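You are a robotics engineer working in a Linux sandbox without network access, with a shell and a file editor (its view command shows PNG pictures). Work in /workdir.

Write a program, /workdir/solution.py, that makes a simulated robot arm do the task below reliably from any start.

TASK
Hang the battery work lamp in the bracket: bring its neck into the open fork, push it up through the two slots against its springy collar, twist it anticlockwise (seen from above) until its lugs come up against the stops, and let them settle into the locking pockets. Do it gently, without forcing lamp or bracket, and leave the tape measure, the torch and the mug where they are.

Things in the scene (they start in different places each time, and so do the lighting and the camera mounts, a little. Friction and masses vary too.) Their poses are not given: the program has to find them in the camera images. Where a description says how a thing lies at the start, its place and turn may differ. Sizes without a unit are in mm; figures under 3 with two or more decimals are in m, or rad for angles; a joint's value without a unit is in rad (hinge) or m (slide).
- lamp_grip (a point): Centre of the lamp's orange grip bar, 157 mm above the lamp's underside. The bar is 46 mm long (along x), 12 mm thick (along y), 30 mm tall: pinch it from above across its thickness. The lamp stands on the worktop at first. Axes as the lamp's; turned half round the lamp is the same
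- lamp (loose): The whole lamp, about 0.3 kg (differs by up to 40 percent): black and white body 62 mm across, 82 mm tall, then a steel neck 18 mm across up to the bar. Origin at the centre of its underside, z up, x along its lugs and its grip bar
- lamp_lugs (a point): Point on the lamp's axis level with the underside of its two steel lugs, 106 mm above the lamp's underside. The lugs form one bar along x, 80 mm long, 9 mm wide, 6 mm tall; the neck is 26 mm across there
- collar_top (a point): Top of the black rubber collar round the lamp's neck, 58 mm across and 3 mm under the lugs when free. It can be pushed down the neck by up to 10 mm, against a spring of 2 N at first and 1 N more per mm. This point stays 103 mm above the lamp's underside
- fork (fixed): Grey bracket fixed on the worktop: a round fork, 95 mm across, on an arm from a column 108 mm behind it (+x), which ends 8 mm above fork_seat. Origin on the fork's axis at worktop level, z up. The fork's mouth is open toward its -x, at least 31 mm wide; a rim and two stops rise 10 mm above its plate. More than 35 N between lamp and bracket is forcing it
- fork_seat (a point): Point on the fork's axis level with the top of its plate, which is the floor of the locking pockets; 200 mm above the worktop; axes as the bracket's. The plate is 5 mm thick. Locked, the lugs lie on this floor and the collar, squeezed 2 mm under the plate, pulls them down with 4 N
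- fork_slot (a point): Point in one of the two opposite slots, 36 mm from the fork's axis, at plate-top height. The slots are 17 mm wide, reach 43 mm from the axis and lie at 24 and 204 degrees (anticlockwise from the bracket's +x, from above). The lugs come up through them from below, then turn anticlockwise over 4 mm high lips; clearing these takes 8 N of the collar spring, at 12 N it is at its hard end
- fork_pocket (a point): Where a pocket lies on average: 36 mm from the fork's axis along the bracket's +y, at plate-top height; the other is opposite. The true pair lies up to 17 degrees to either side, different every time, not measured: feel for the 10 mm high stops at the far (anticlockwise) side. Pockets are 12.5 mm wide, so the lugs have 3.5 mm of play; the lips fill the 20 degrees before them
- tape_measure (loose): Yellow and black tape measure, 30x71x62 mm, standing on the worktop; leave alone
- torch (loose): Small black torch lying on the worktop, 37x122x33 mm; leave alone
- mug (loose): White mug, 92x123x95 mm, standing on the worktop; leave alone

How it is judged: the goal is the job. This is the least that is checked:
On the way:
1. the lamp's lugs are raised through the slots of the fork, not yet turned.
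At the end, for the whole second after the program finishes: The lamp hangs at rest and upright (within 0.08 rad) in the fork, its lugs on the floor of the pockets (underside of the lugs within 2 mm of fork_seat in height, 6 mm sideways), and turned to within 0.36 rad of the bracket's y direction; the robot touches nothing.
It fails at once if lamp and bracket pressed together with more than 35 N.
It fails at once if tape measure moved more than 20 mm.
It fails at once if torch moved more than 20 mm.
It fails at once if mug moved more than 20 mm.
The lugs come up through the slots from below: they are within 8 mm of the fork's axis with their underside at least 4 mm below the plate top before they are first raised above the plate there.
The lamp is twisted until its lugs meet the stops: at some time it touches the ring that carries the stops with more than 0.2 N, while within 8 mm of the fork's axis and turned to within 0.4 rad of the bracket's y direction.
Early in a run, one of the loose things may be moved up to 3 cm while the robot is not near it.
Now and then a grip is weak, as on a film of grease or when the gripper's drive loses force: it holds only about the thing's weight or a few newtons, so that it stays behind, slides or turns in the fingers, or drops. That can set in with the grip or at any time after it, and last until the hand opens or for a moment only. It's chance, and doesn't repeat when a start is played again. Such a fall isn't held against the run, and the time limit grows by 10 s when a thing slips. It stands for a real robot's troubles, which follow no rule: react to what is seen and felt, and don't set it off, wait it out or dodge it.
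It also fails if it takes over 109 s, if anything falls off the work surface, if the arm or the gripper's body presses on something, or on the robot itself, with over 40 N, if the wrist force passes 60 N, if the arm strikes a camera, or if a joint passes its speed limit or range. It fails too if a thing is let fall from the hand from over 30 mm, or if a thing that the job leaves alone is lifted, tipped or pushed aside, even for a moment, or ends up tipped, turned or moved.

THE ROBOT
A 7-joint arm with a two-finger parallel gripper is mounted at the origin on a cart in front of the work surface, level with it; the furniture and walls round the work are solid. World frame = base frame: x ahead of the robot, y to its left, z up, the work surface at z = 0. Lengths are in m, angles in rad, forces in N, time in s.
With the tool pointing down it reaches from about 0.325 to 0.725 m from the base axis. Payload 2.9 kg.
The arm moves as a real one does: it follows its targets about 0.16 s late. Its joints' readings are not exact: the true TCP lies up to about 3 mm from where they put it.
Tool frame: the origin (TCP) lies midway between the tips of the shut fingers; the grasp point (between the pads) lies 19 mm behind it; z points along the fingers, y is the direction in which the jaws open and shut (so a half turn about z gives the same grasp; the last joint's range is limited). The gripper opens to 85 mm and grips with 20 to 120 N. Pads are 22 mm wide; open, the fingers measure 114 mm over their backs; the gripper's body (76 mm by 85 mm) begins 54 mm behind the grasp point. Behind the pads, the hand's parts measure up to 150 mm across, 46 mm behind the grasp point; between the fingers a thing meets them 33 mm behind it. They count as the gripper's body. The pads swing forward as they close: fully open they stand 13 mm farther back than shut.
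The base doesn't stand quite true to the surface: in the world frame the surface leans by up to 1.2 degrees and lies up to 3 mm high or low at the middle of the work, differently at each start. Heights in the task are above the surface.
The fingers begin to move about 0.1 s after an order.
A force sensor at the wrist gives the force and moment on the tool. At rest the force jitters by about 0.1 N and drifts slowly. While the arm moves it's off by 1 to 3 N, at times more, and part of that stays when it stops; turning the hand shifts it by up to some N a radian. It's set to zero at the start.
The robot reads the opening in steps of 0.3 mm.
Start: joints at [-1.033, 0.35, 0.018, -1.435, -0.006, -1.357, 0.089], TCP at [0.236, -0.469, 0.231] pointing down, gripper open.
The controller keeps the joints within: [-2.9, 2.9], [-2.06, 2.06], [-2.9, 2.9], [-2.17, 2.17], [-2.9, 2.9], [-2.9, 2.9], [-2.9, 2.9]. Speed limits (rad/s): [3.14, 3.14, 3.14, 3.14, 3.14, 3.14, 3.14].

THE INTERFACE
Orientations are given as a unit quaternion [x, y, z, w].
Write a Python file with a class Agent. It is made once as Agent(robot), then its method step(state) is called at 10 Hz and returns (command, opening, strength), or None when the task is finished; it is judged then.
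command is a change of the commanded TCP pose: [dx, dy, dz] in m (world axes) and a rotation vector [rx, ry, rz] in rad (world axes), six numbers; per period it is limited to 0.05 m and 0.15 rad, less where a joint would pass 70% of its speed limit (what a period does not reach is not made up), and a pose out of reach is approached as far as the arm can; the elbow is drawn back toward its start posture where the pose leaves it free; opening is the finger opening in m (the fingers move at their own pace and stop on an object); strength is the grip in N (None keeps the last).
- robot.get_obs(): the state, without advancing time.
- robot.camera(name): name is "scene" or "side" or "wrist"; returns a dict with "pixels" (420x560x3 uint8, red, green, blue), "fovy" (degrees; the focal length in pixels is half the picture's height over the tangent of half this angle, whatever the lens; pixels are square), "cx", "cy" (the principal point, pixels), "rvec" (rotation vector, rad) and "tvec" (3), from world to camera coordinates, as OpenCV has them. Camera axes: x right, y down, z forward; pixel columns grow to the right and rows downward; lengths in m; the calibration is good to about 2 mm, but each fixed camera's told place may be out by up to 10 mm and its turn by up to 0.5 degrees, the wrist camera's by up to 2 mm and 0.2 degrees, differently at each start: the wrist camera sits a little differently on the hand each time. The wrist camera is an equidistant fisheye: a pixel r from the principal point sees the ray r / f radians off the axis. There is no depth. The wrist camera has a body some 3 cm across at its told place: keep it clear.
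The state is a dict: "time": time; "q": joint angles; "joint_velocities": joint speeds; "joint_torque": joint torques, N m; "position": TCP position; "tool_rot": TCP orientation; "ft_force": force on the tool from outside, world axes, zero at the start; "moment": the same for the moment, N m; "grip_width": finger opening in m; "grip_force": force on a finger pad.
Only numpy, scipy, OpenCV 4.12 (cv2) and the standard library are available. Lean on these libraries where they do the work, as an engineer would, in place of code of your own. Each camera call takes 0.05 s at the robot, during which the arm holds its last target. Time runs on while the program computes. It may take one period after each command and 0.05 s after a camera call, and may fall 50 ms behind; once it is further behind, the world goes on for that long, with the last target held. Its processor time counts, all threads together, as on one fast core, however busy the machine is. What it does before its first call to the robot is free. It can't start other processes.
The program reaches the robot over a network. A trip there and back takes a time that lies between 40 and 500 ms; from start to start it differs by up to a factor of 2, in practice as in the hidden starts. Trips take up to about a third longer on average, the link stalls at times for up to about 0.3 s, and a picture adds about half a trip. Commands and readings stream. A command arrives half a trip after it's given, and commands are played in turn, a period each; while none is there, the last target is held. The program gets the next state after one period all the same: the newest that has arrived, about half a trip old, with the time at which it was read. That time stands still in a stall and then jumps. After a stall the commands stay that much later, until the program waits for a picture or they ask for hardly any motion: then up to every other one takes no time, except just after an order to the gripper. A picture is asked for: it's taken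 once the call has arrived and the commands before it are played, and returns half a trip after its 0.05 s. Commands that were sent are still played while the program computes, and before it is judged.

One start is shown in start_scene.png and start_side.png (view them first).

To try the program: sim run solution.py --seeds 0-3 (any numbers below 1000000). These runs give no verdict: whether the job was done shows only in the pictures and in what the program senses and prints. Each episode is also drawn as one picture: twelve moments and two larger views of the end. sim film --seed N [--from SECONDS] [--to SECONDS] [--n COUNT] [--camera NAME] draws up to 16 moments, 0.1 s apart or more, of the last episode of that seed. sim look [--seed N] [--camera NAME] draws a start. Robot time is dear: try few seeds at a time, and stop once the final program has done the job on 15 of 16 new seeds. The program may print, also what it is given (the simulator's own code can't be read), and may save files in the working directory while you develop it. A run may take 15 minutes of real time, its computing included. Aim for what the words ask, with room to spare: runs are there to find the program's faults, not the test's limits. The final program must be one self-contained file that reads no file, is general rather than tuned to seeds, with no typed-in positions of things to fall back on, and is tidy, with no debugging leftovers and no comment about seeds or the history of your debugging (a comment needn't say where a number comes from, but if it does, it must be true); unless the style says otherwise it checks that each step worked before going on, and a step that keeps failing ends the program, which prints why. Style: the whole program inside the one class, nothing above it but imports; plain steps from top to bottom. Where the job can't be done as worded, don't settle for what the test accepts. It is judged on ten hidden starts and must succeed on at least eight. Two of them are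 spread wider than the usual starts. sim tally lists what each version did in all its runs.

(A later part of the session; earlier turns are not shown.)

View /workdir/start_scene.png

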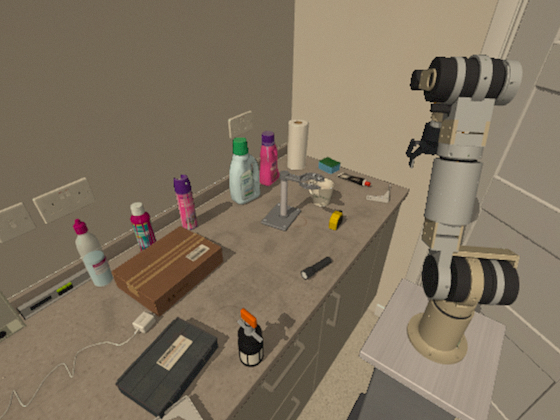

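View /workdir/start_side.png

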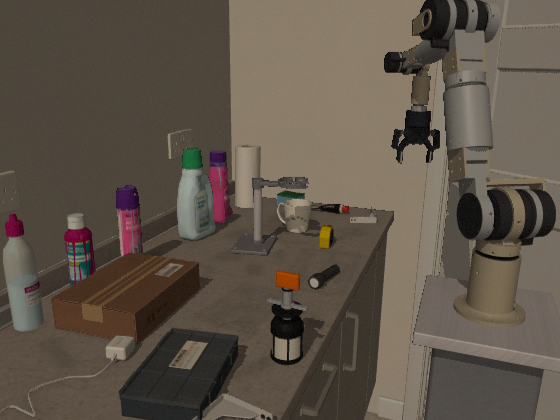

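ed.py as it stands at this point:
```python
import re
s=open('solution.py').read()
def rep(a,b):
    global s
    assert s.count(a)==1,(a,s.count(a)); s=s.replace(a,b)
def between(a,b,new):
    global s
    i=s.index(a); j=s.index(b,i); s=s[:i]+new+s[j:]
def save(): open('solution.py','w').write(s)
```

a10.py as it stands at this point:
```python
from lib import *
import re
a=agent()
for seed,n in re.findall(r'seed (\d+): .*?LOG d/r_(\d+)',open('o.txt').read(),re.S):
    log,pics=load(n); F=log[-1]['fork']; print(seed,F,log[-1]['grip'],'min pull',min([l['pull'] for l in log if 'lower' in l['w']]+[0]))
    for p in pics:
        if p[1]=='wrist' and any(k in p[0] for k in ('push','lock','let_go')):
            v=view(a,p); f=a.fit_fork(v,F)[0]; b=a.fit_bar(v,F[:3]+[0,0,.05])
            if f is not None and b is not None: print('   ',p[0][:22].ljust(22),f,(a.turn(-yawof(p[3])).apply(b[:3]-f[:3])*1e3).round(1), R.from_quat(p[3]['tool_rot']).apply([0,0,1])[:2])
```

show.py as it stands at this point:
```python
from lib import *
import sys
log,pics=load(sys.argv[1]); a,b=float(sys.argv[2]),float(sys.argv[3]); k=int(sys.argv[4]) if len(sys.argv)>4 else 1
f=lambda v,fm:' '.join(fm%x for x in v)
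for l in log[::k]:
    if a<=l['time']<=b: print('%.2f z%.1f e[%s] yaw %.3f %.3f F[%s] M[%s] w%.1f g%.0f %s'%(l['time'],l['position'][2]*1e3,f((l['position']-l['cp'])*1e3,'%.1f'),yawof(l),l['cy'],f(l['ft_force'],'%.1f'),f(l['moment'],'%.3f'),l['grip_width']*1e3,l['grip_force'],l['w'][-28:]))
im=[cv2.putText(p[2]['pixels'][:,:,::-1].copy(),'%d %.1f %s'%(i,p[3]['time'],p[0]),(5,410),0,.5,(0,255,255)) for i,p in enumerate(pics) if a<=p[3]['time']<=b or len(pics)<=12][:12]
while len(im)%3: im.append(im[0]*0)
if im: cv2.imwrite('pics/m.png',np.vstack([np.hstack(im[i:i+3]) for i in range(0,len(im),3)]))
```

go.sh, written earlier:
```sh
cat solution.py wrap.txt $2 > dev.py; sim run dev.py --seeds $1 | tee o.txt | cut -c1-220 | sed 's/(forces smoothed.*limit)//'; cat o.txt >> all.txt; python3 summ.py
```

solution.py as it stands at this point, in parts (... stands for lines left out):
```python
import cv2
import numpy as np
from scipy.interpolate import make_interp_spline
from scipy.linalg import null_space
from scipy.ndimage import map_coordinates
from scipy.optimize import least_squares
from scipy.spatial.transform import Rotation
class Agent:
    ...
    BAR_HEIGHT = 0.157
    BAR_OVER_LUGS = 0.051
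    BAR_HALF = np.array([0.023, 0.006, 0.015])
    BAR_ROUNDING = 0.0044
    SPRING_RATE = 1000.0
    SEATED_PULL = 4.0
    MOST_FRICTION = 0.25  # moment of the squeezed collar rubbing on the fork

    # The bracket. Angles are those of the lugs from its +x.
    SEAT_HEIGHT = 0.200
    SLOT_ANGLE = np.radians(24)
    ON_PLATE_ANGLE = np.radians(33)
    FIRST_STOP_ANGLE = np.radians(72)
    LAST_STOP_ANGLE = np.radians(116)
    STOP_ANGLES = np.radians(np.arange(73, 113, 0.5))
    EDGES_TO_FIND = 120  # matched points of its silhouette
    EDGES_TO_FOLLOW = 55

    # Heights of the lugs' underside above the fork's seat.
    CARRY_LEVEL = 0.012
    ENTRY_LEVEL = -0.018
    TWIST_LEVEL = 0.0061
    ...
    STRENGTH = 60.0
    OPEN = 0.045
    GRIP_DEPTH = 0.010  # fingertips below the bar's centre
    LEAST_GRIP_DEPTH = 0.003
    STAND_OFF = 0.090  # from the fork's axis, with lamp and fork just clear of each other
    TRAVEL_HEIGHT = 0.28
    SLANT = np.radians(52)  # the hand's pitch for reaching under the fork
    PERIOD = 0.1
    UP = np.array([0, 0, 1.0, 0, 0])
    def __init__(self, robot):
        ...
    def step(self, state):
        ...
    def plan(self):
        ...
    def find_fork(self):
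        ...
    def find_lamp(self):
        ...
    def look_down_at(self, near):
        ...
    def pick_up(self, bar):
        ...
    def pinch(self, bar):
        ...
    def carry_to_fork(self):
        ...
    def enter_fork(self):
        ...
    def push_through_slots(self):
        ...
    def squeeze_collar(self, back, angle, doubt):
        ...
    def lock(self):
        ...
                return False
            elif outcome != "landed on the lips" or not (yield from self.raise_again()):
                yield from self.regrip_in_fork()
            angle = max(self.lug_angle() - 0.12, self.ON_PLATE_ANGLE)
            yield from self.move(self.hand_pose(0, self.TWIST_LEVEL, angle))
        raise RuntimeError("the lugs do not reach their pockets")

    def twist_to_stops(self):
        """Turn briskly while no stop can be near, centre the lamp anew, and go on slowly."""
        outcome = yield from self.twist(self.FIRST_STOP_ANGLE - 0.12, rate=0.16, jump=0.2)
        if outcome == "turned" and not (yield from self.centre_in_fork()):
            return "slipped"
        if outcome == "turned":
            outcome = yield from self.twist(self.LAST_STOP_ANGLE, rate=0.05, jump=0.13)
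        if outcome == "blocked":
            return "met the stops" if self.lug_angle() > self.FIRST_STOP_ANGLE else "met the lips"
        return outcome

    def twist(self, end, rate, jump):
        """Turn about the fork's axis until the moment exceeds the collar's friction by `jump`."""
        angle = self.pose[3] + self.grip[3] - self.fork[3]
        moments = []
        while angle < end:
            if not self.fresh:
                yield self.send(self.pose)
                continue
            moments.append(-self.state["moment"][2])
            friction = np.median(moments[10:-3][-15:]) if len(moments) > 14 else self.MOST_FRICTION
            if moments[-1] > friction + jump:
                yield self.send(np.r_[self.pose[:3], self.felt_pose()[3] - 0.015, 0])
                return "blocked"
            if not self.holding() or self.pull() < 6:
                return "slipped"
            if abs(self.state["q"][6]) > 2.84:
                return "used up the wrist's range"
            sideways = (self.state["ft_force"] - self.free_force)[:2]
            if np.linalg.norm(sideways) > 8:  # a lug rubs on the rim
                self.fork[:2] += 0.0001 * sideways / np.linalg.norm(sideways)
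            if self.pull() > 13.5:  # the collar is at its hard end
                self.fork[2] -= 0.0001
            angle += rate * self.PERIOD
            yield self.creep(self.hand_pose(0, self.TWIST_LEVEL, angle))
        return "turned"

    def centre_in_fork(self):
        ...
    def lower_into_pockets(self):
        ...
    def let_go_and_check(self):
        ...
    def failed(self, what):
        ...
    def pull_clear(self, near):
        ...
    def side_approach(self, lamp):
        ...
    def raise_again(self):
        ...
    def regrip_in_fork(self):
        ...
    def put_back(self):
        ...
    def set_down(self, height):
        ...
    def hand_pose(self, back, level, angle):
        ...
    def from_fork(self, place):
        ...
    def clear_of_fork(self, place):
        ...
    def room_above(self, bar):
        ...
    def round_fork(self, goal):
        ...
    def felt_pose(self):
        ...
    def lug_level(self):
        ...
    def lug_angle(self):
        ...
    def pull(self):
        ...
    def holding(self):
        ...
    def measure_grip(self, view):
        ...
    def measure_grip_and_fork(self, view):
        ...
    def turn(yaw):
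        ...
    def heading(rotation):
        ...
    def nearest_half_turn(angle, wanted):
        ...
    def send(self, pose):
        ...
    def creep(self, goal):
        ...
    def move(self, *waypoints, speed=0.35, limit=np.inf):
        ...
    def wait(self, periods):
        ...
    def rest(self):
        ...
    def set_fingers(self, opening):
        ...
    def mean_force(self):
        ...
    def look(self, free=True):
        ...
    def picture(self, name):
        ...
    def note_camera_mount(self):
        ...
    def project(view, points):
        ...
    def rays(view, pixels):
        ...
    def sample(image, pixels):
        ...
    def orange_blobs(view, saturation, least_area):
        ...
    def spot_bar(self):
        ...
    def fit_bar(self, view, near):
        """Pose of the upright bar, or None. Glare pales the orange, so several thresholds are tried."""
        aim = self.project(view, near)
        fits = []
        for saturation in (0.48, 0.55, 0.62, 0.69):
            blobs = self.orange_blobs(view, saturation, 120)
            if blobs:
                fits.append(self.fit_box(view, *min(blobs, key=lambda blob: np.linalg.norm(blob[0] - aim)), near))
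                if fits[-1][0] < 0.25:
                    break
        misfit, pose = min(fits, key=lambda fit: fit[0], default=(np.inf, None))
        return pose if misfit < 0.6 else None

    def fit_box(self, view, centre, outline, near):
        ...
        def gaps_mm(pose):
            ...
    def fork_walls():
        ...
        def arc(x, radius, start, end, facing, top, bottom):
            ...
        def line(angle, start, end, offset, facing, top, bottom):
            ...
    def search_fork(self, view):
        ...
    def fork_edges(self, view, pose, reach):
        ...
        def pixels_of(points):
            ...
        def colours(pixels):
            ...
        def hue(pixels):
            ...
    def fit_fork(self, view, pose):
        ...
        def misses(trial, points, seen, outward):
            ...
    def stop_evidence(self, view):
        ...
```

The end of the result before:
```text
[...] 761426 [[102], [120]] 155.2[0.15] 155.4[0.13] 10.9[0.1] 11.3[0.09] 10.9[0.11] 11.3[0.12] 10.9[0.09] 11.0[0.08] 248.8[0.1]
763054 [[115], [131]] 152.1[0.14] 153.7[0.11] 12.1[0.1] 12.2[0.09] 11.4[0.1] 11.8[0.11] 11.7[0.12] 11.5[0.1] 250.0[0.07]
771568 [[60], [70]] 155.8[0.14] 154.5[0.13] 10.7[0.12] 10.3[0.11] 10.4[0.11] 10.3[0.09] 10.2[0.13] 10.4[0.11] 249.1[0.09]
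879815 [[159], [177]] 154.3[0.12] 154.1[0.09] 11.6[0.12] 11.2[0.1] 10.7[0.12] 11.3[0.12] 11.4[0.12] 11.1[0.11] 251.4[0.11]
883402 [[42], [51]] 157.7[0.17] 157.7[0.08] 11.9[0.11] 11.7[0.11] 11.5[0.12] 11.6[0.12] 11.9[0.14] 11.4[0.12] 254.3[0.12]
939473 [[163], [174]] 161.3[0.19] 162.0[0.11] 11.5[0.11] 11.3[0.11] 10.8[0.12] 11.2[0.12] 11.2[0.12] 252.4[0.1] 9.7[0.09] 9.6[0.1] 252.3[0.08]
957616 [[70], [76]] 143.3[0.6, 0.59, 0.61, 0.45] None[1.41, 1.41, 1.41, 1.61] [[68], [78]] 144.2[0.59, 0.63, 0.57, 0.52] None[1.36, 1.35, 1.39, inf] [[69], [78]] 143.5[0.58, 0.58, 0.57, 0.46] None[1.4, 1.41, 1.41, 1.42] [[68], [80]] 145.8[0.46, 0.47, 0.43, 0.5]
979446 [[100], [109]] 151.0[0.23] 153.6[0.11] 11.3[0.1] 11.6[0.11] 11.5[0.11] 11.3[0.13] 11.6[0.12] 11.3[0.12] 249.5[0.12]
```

```bash
cd /workdir; python3 - <<'E'
from ed import *
between('    def twist_to_stops(self):','        angle = self.pose[3] + self.grip[3]','''    def twist_to_stops(self):
        """Turn briskly while the stops are far off, centre the lamp anew, then feel for them slowly."""
        scores = np.mean(self.stop_scores or [0 * self.STOP_ANGLES], axis=0)
        if scores.max() > 0.5:
            seen = self.STOP_ANGLES[scores.argmax()]
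            first, last, feeling_rate = seen - 0.06, seen + 0.15, 0.02
        else:
            first, last, feeling_rate = self.STOP_ANGLES[0], self.STOP_ANGLES[-1] + 0.05, 0.035
        outcome = yield from self.twist([(first - 0.13, 0.16)], jump=0.22)
        if outcome == "blocked":
            return "met the lips"
        if outcome != "met nothing":
            return outcome
        if not (yield from self.centre_in_fork()):
            return "slipped"
        outcome = yield from self.twist([(first, 0.055), (last, feeling_rate)], jump=0.15)
        return "met the stops" if outcome == "blocked" else outcome

    def twist(self, stretches, jump):
        """Turn through (end angle, rate) stretches until the moment exceeds the collar's friction by `jump`."""
''')
rep('while angle < end:','while angle < stretches[-1][0]:')
rep('angle += rate * self.PERIOD','angle += self.PERIOD * next(rate for end, rate in stretches if angle < end)')
rep('return "turned"','return "met nothing"')
rep('[-15:]','[-25:]')
rep('self.felt_pose()[3] - 0.015','self.felt_pose()[3] - 0.018')
rep('''    FIRST_STOP_ANGLE = np.radians(72)
    LAST_STOP_ANGLE = np.radians(116)
''','')
rep('misfit < 0.6','misfit < 0.45')
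save()
E
bash go.sh 13-15; python3 a10.py; cp pics/s.png pics/s1.png; python3 show.py 957616 0 40 5 | cut -c1-130
```

View /workdir/pics/s.png

```text
seed 13: ran (72.99 s, 0.53 s of it while the program computed)
  peaks : {'wrist_N': 17.03, 'joint_speed': 0.57}
  printed:
    LOG d/r_957616.pkl
      6.3 fork [ 0.6262  0.0254  0.2002 -0.3201] 125 grip None
      6.3 fork [ 0.6262  0.0254  0.2002 -0.3204] 123 grip None
      6.3 fork [ 0.6262  0.0254  0.2002 -0.3203] 124 grip None
      11.6 bar [0.6176 0.0289 0.1555 0.6757]
      27.4 bar [0.517  0.1109 0.1564 0.7006]
      30.0 bar [0.5186 0.1108 0.1576 0.7107]
      71.5 bar [0.626  0.0267 0.2491 1.5678]
    The lamp hangs locked in the bracket.
seed 14: ran (49.71 s, 0.31 s of it while the program computed)
  peaks : {'wrist_N': 14.27, 'joint_speed': 0.35}
  printed:
    LOG d/r_763054.pkl
      3.9 fork [ 0.4909 -0.1515  0.1987  0.0923] 153 grip None
      3.9 fork [ 0.4909 -0.1515  0.1987  0.0923] 153 grip None
      7.8 bar [0.4257 0.1626 0.1514 0.2841]
      9.7 bar [0.4273 0.1618 0.1534 0.2829]
      48.2 bar [ 0.4923 -0.1515  0.2494  1.7125]
    The lamp hangs locked in the bracket.
seed 15: ran (48.69 s, 0.41 s of it while the program computed)
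  peaks : {'wrist_N': 15.22, 'joint_speed': 0.39}
  printed:
    LOG d/r_784870.pkl
      3.4 fork [ 0.5468 -0.0191  0.1988  0.0419] 163 grip None
      3.4 fork [ 0.5468 -0.0191  0.1989  0.0411] 161 grip None
      6.7 bar [0.6015 0.189  0.1486 0.7855]
      9.1 bar [0.6019 0.1898 0.1577 0.8196]
      47.2 bar [ 0.5476 -0.0216  0.2486 -1.697 ]
    The lamp hangs locked in the bracket.
seed 13 drawn, picture: /workdir/pics/film_24_13.png
seed 14 drawn, picture: /workdir/pics/film_24_14.png
seed 15 drawn, picture: /workdir/pics/film_24_15.png
3 run
13 957616 maxpull 13.0 maxMz 0.48 angle 108.3 q7 -1.43
14 763054 maxpull 11.1 maxMz 0.29 angle 93.9 q7 -1.94
15 784870 maxpull 11.1 maxMz 0.42 angle 81.3 q7 -1.41
13 [ 0.6254  0.0271  0.1986 -0.2997] [0.0009 0.0002 0.0101 0.0042] min pull 0
    push_through_slots/loo [ 0.6242  0.0253  0.1977 -0.2997] [-0.  -0.5 33.7] [0.0005 0.0001]
    lock/twist_to_stops/ce [ 0.6266  0.0254  0.1966 -0.2855] [-0.2  2.7 59.4] [ 0.0002 -0.0005]
    lock/lower_into_pocket [ 0.6271  0.0259  0.1976 -0.2834] [-0.3 -0.2 52.2] [0.0016 0.0004]
    let_go_and_check/look/ [ 0.6269  0.0263  0.1971 -0.2894] [-1.  -0.7 52. ] [-0.0005  0.0006]
14 [ 0.4931 -0.152   0.1994  0.0899] [0.0027 0.0003 0.0105 0.002 ] min pull 0
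    push_through_slots/loo [ 0.492  -0.1541  0.1992  0.0901] [-0.3 -0.7 33. ] [0.     0.0002]
    lock/twist_to_stops/ce [ 0.4943 -0.154   0.1984  0.0945] [-0.1  2.6 57.9] [-0.0003  0.0001]
    lock/lower_into_pocket [ 0.4946 -0.1539  0.199   0.095 ] [ 0.   0.  51.7] [0.0003 0.    ]
    let_go_and_check/look/ [ 0.4946 -0.1535  0.199   0.0948] [ 0.3  0.6 50.4] [-0.0001  0.0007]
15 [ 0.5473 -0.0216  0.1975  0.042 ] [ 0.0016  0.0001  0.0113 -0.0021] min pull 0
    push_through_slots/loo [ 0.5459 -0.0209  0.1973  0.0419] [-0.3 -1.  32.1] [ 0.     -0.0002]
    lock/twist_to_stops/ce [ 0.5458 -0.0221  0.1968  0.043 ] [ 1.8  0.5 57.9] [-0.0002  0.0009]
    lock/lower_into_pocket [ 0.5461 -0.0224  0.1968  0.043 ] [-0.1 -0.2 51.9] [ 0.001  -0.0001]
    let_go_and_check/look/ [ 0.5461 -0.0222  0.1968  0.0465] [-0.1 -0.2 51.7] [-0.0003  0.    ]
0.00 z228.3 e[-1.7 -2.4 -1.0] yaw -1.106 -1.099 F[0.0 0.0 0.0] M[-0.008 -0.005 -0.013] w85.5 g0 find_fork/move
0.72 z235.6 e[-44.2 -65.5 -22.8] yaw -1.077 -0.887 F[0.0 -0.2 0.2] M[-0.020 0.050 -0.010] w52.9 g0 find_fork/move
1.22 z270.6 e[-69.7 -105.6 -39.0] yaw -0.821 -0.514 F[-0.1 -0.3 -0.4] M[-0.004 -0.007 -0.032] w45.1 g0 find_fork/move
1.71 z318.7 e[-68.7 -98.0 -39.6] yaw -0.447 -0.158 F[0.8 -0.3 0.8] M[0.010 -0.018 -0.006] w45.1 g0 find_fork/move
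2.22 z368.2 e[-28.6 -35.4 -11.8] yaw -0.103 0.000 F[0.4 -0.5 0.1] M[0.043 -0.034 0.006] w45.1 g0 find_fork/move
2.71 z382.8 e[-0.9 -1.8 2.8] yaw 0.004 0.000 F[0.8 0.1 0.2] M[0.029 -0.003 -0.012] w45.1 g0 find_fork/look/rest/wait
3.22 z383.0 e[-0.6 -4.7 3.0] yaw -0.001 0.000 F[0.5 -0.1 0.3] M[0.002 -0.006 -0.008] w45.1 g0 find_fork/look/rest/wait
4.00 z383.0 e[-8.4 2.5 3.0] yaw 0.002 0.000 F[0.5 -0.1 0.1] M[0.006 0.010 -0.005] w45.1 g0 find_fork/move
4.83 z381.0 e[-49.3 37.3 1.0] yaw 0.009 0.000 F[-0.4 1.1 -0.2] M[0.060 0.011 -0.020] w45.1 g0 find_fork/look/rest/wait
5.33 z379.7 e[-0.1 0.3 -0.3] yaw -0.001 0.000 F[0.2 -0.3 0.3] M[0.004 0.004 0.011] w45.1 g0 find_fork/look/rest/wait
5.83 z380.2 e[-0.1 -0.7 0.2] yaw -0.000 0.000 F[0.3 -0.2 0.2] M[-0.029 0.008 -0.003] w45.1 g0 find_fork/look/rest/wait
7.11 z380.0 e[2.5 -10.1 3.8] yaw 0.002 0.095 F[0.5 0.1 0.1] M[0.005 -0.005 -0.010] w48.4 g0 find_lamp/pull_clear/move
7.62 z372.0 e[8.6 -32.6 9.6] yaw 0.141 0.433 F[0.0 -0.6 0.4] M[-0.015 -0.019 0.006] w84.9 g0 find_lamp/pull_clear/move
8.12 z355.5 e[10.6 -49.6 13.5] yaw 0.509 0.935 F[-0.0 -0.1 -0.1] M[0.032 -0.069 0.009] w84.9 g0 find_lamp/pull_clear/move
8.61 z334.9 e[12.8 -56.8 16.4] yaw 1.023 1.514 F[0.6 0.4 0.2] M[0.116 -0.067 0.030] w84.9 g0 find_lamp/pull_clear/move
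9.12 z311.1 e[12.3 -49.3 15.7] yaw 1.623 2.085 F[0.6 -0.3 1.0] M[0.269 0.012 0.031] w84.9 g0 find_lamp/pull_clear/move
9.61 z289.2 e[7.6 -29.9 33.1] yaw 2.175 2.464 F[0.6 0.4 0.8] M[0.217 0.126 0.022] w84.9 g0 find_lamp/pull_clear/move
10.11 z241.9 e[0.3 -1.6 58.5] yaw 2.455 2.464 F[0.6 0.2 0.7] M[0.232 0.282 0.013] w84.9 g0 find_lamp/pull_clear/move
10.62 z179.3 e[-0.3 0.0 9.3] yaw 2.449 2.464 F[0.5 -0.2 -0.4] M[0.314 0.429 -0.002] w84.9 g0 mp/pull_clear/look/rest/wait
11.12 z170.1 e[-0.3 -0.3 0.1] yaw 2.462 2.464 F[0.6 0.5 0.0] M[0.316 0.419 0.009] w84.9 g0 mp/pull_clear/look/rest/wait
11.92 z169.1 e[-28.4 21.1 24.5] yaw 2.464 2.464 F[0.5 0.5 0.2] M[0.331 0.406 0.004] w84.9 g0 find_lamp/pull_clear/move
12.41 z135.5 e[-40.8 31.8 35.7] yaw 2.463 2.464 F[0.1 0.8 0.6] M[0.303 0.410 0.008] w84.9 g0 find_lamp/pull_clear/move
12.92 z99.3 e[-1.6 -3.5 1.5] yaw 2.456 2.464 F[1.0 -1.3 0.2] M[0.232 0.369 -0.053] w84.9 g0 nd_lamp/pull_clear/rest/wait
13.42 z97.9 e[-0.5 1.4 0.5] yaw 2.466 2.464 F[0.6 0.1 -0.1] M[0.318 0.417 0.013] w84.9 g0 find_lamp/pull_clear/move
13.91 z96.1 e[-10.1 9.3 10.0] yaw 2.465 2.464 F[0.3 0.6 0.2] M[0.321 0.407 0.019] w84.9 g0 find_lamp/pull_clear/move
14.41 z83.3 e[-13.8 11.2 13.8] yaw 2.464 2.464 F[0.8 0.9 -0.0] M[0.308 0.422 0.009] w84.9 g0 find_lamp/pull_clear/move
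14.91 z67.4 e[-6.5 5.1 6.5] yaw 2.464 2.464 F[0.2 0.3 -0.3] M[0.308 0.396 0.023] w84.9 g0 find_lamp/pull_clear/move
15.42 z61.0 e[-0.2 0.1 0.1] yaw 2.464 2.464 F[0.6 0.7 -0.0] M[0.311 0.415 0.013] w84.9 g0 nd_lamp/pull_clear/rest/wait
15.92 z60.9 e[-0.0 0.1 -0.0] yaw 2.464 2.464 F[0.6 0.6 -0.1] M[0.317 0.406 0.009] w67.1 g0 /pull_clear/set_fingers/wait
16.41 z61.4 e[0.5 0.0 -4.7] yaw 2.478 2.464 F[0.8 0.2 1.2] M[0.184 0.243 0.038] w58.5 g64 find_lamp/pull_clear/move
16.91 z64.3 e[7.7 -8.1 -4.6] yaw 2.469 2.464 F[1.0 0.4 -3.9] M[0.697 0.907 0.027] w58.5 g64 find_lamp/pull_clear/move
17.41 z69.1 e[33.4 -26.5 0.2] yaw 2.462 2.464 F[0.9 0.2 -4.3] M[0.713 0.904 0.008] w58.5 g64 find_lamp/pull_clear/move
17.91 z69.0 e[34.0 -26.5 0.1] yaw 2.464 2.464 F[-0.2 0.1 -4.0] M[0.694 0.911 0.012] w58.5 g64 find_lamp/pull_clear/move
18.42 z68.4 e[9.4 -6.0 -0.2] yaw 2.466 2.464 F[0.8 0.8 -4.4] M[0.708 0.926 -0.019] w58.5 g64 amp/pull_clear/set_down/move
18.92 z70.0 e[0.5 -0.1 4.1] yaw 2.458 2.464 F[0.7 0.3 -4.5] M[0.715 0.917 0.009] w58.5 g64 ull_clear/set_down/rest/wait
19.41 z66.1 e[-0.4 -0.7 0.3] yaw 2.460 2.464 F[0.5 0.6 -4.4] M[0.725 0.908 0.003] w58.5 g64 amp/pull_clear/set_down/move
19.91 z65.3 e[-0.3 -0.2 2.9] yaw 2.464 2.464 F[0.4 0.5 -4.3] M[0.694 0.907 0.002] w58.5 g64 amp/pull_clear/set_down/move
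20.41 z63.3 e[0.4 -0.3 -0.1] yaw 2.470 2.471 F[-1.4 1.5 7.0] M[-0.302 0.050 -0.080] w58.5 g66 /pull_clear/set_fingers/wait
20.91 z62.7 e[0.6 0.4 -0.6] yaw 2.474 2.471 F[0.7 0.4 -0.0] M[0.321 0.413 0.033] w84.9 g0 /pull_clear/set_fingers/wait
21.42 z63.1 e[24.5 -19.8 -15.7] yaw 2.474 2.471 F[0.8 0.2 -0.1] M[0.306 0.412 0.012] w84.9 g0 find_lamp/pull_clear/move
21.91 z83.3 e[27.5 -21.7 -17.0] yaw 2.469 2.471 F[0.4 0.1 -0.2] M[0.309 0.403 -0.002] w84.9 g0 find_lamp/pull_clear/move
22.42 z109.8 e[-2.0 -2.5 -113.3] yaw 2.484 2.466 F[0.0 0.8 -1.0] M[0.348 0.449 0.017] w84.9 g0 find_lamp/pull_clear/move
22.92 z243.1 e[-0.6 -3.2 -36.9] yaw 2.461 2.437 F[0.9 -0.2 0.8] M[0.205 0.238 0.004] w84.9 g0 find_lamp/look_down_at/move
23.42 z280.8 e[-2.0 -0.3 0.8] yaw 2.436 2.162 F[0.5 -0.3 -0.2] M[0.183 0.216 0.015] w84.9 g0 find_lamp/look_down_at/move
23.91 z279.7 e[-2.1 3.7 -0.3] yaw 2.215 1.684 F[-0.4 -0.0 -0.2] M[0.213 0.178 0.015] w84.9 g0 find_lamp/look_down_at/move
24.42 z279.3 e[-1.4 4.5 -0.7] yaw 1.748 1.117 F[0.6 -0.0 0.0] M[0.221 0.056 0.003] w84.9 g0 find_lamp/look_down_at/move
24.92 z279.1 e[-1.2 4.3 -0.9] yaw 1.182 0.572 F[1.0 0.9 0.3] M[0.138 -0.058 -0.002] w84.9 g0 find_lamp/look_down_at/move
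25.42 z278.5 e[0.7 4.9 -1.5] yaw 0.632 0.162 F[0.6 -0.4 -0.2] M[0.068 -0.071 0.014] w84.9 g0 find_lamp/look_down_at/move
25.91 z278.9 e[1.8 2.9 -1.1] yaw 0.204 0.000 F[0.2 0.0 -0.3] M[0.006 -0.022 -0.016] w84.9 g0 find_lamp/look_down_at/move
26.42 z279.2 e[0.9 2.9 -0.8] yaw 0.005 0.000 F[0.1 0.4 0.1] M[0.030 0.002 -0.001] w84.9 g0 /look_down_at/look/rest/wait
27.37 z280.0 e[-1.8 1.3 2.2] yaw -0.001 0.024 F[0.4 0.1 0.1] M[-0.002 0.007 0.002] w84.9 g0 pick_up/move
27.87 z274.7 e[-31.7 23.9 41.8] yaw 0.099 0.519 F[-0.1 -0.1 1.0] M[0.004 0.011 0.003] w84.9 g0 pick_up/move
28.36 z231.0 e[-9.7 6.3 14.7] yaw 0.590 0.701 F[0.4 -0.3 -0.4] M[0.008 -0.023 0.009] w84.9 g0 pick_up/look/rest/wait
28.87 z217.5 e[-0.1 -1.2 1.1] yaw 0.701 0.701 F[0.6 -0.2 -0.0] M[0.005 -0.009 0.029] w84.9 g0 pick_up/look/rest/wait
29.36 z216.0 e[-0.3 0.7 -0.4] yaw 0.702 0.701 F[0.5 -0.2 -0.5] M[0.017 -0.006 0.016] w84.9 g0 pick_up/look/rest/wait
30.15 z215.1 e[-0.1 -0.0 -1.3] yaw 0.700 0.701 F[0.8 -0.0 -0.6] M[0.023 -0.003 0.009] w84.9 g0 pick_up/mean_force/wait
30.66 z214.8 e[-0.4 0.1 21.1] yaw 0.701 0.704 F[0.6 -0.0 0.1] M[0.004 -0.008 0.013] w84.9 g0 pick_up/pinch/move
31.16 z187.5 e[-0.6 0.2 30.6] yaw 0.705 0.709 F[0.5 -0.2 0.2] M[0.005 -0.015 0.014] w84.9 g0 pick_up/pinch/move
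31.66 z153.3 e[-0.2 0.1 5.6] yaw 0.710 0.711 F[0.7 -0.5 -0.1] M[0.010 0.004 0.014] w84.9 g0 pick_up/pinch/rest/wait
32.16 z147.7 e[0.0 0.0 0.0] yaw 0.711 0.711 F[0.9 -0.1 0.1] M[-0.006 -0.005 0.016] w84.9 g0 ck_up/pinch/set_fingers/wait
32.66 z147.4 e[-0.1 0.0 -0.3] yaw 0.711 0.711 F[0.9 -0.2 0.0] M[0.003 -0.007 0.010] w36.8 g0 ck_up/pinch/set_fingers/wait
33.16 z147.4 e[0.0 0.3 -10.2] yaw 0.711 0.711 F[0.2 0.6 4.3] M[0.344 0.332 0.013] w11.0 g59 pick_up/move
33.66 z158.8 e[-1.0 -0.6 -8.8] yaw 0.706 0.711 F[1.1 -0.1 -4.5] M[0.038 -0.037 0.016] w11.0 g58 pick_up/look/rest/wait
34.45 z167.6 e[-0.0 -0.0 -0.1] yaw 0.710 0.711 F[0.4 0.2 -4.3] M[0.026 0.018 0.009] w11.0 g58 pick_up/mean_force/wait
34.95 z167.7 e[0.0 0.0 -22.1] yaw 0.711 0.711 F[0.3 0.3 -4.4] M[0.020 0.008 0.003] w11.0 g58 carry_to_fork/move
35.45 z202.8 e[0.1 0.0 -47.3] yaw 0.711 0.711 F[0.9 -0.4 -4.2] M[0.015 -0.003 0.022] w11.0 g58 carry_to_fork/move
35.95 z251.0 e[-6.3 25.7 -2.0] yaw 0.702 0.403 F[0.5 -0.3 -4.2] M[0.003 0.005 0.024] w11.0 g58 carry_to_fork/move
36.45 z257.5 e[-4.6 18.0 4.5] yaw 0.312 0.096 F[1.1 -0.3 -4.6] M[-0.003 0.017 0.005] w11.0 g58 carry_to_fork/look/rest/wait
36.95 z255.1 e[0.1 -3.4 2.1] yaw 0.093 0.096 F[0.3 0.3 -4.8] M[0.040 0.007 -0.007] w11.0 g58 carry_to_fork/look/rest/wait
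37.44 z253.8 e[0.7 3.2 0.8] yaw 0.100 0.096 F[0.7 -0.4 -4.3] M[-0.028 -0.013 0.005] w11.0 g58 carry_to_fork/look/rest/wait
38.24 z252.7 e[-0.2 0.3 1.1] yaw 0.096 0.097 F[0.6 0.2 -4.8] M[0.032 -0.010 -0.003] w11.0 g58 enter_fork/move
38.74 z249.3 e[-4.5 4.1 23.3] yaw 0.100 0.120 F[0.5 0.3 -3.8] M[0.028 0.018 0.004] w11.0 g58 enter_fork/move
39.24 z224.1 e[-0.6 0.4 3.1] yaw 0.121 0.124 F[0.0 -0.1 -4.2] M[0.015 0.010 0.003] w11.0 g58 enter_fork/look/rest/wait
39.74 z221.0 e[-0.0 0.1 0.0] yaw 0.125 0.124 F[0.2 -0.0 -4.4] M[0.018 0.012 -0.001] w11.0 g58 enter_fork/look/wait
```

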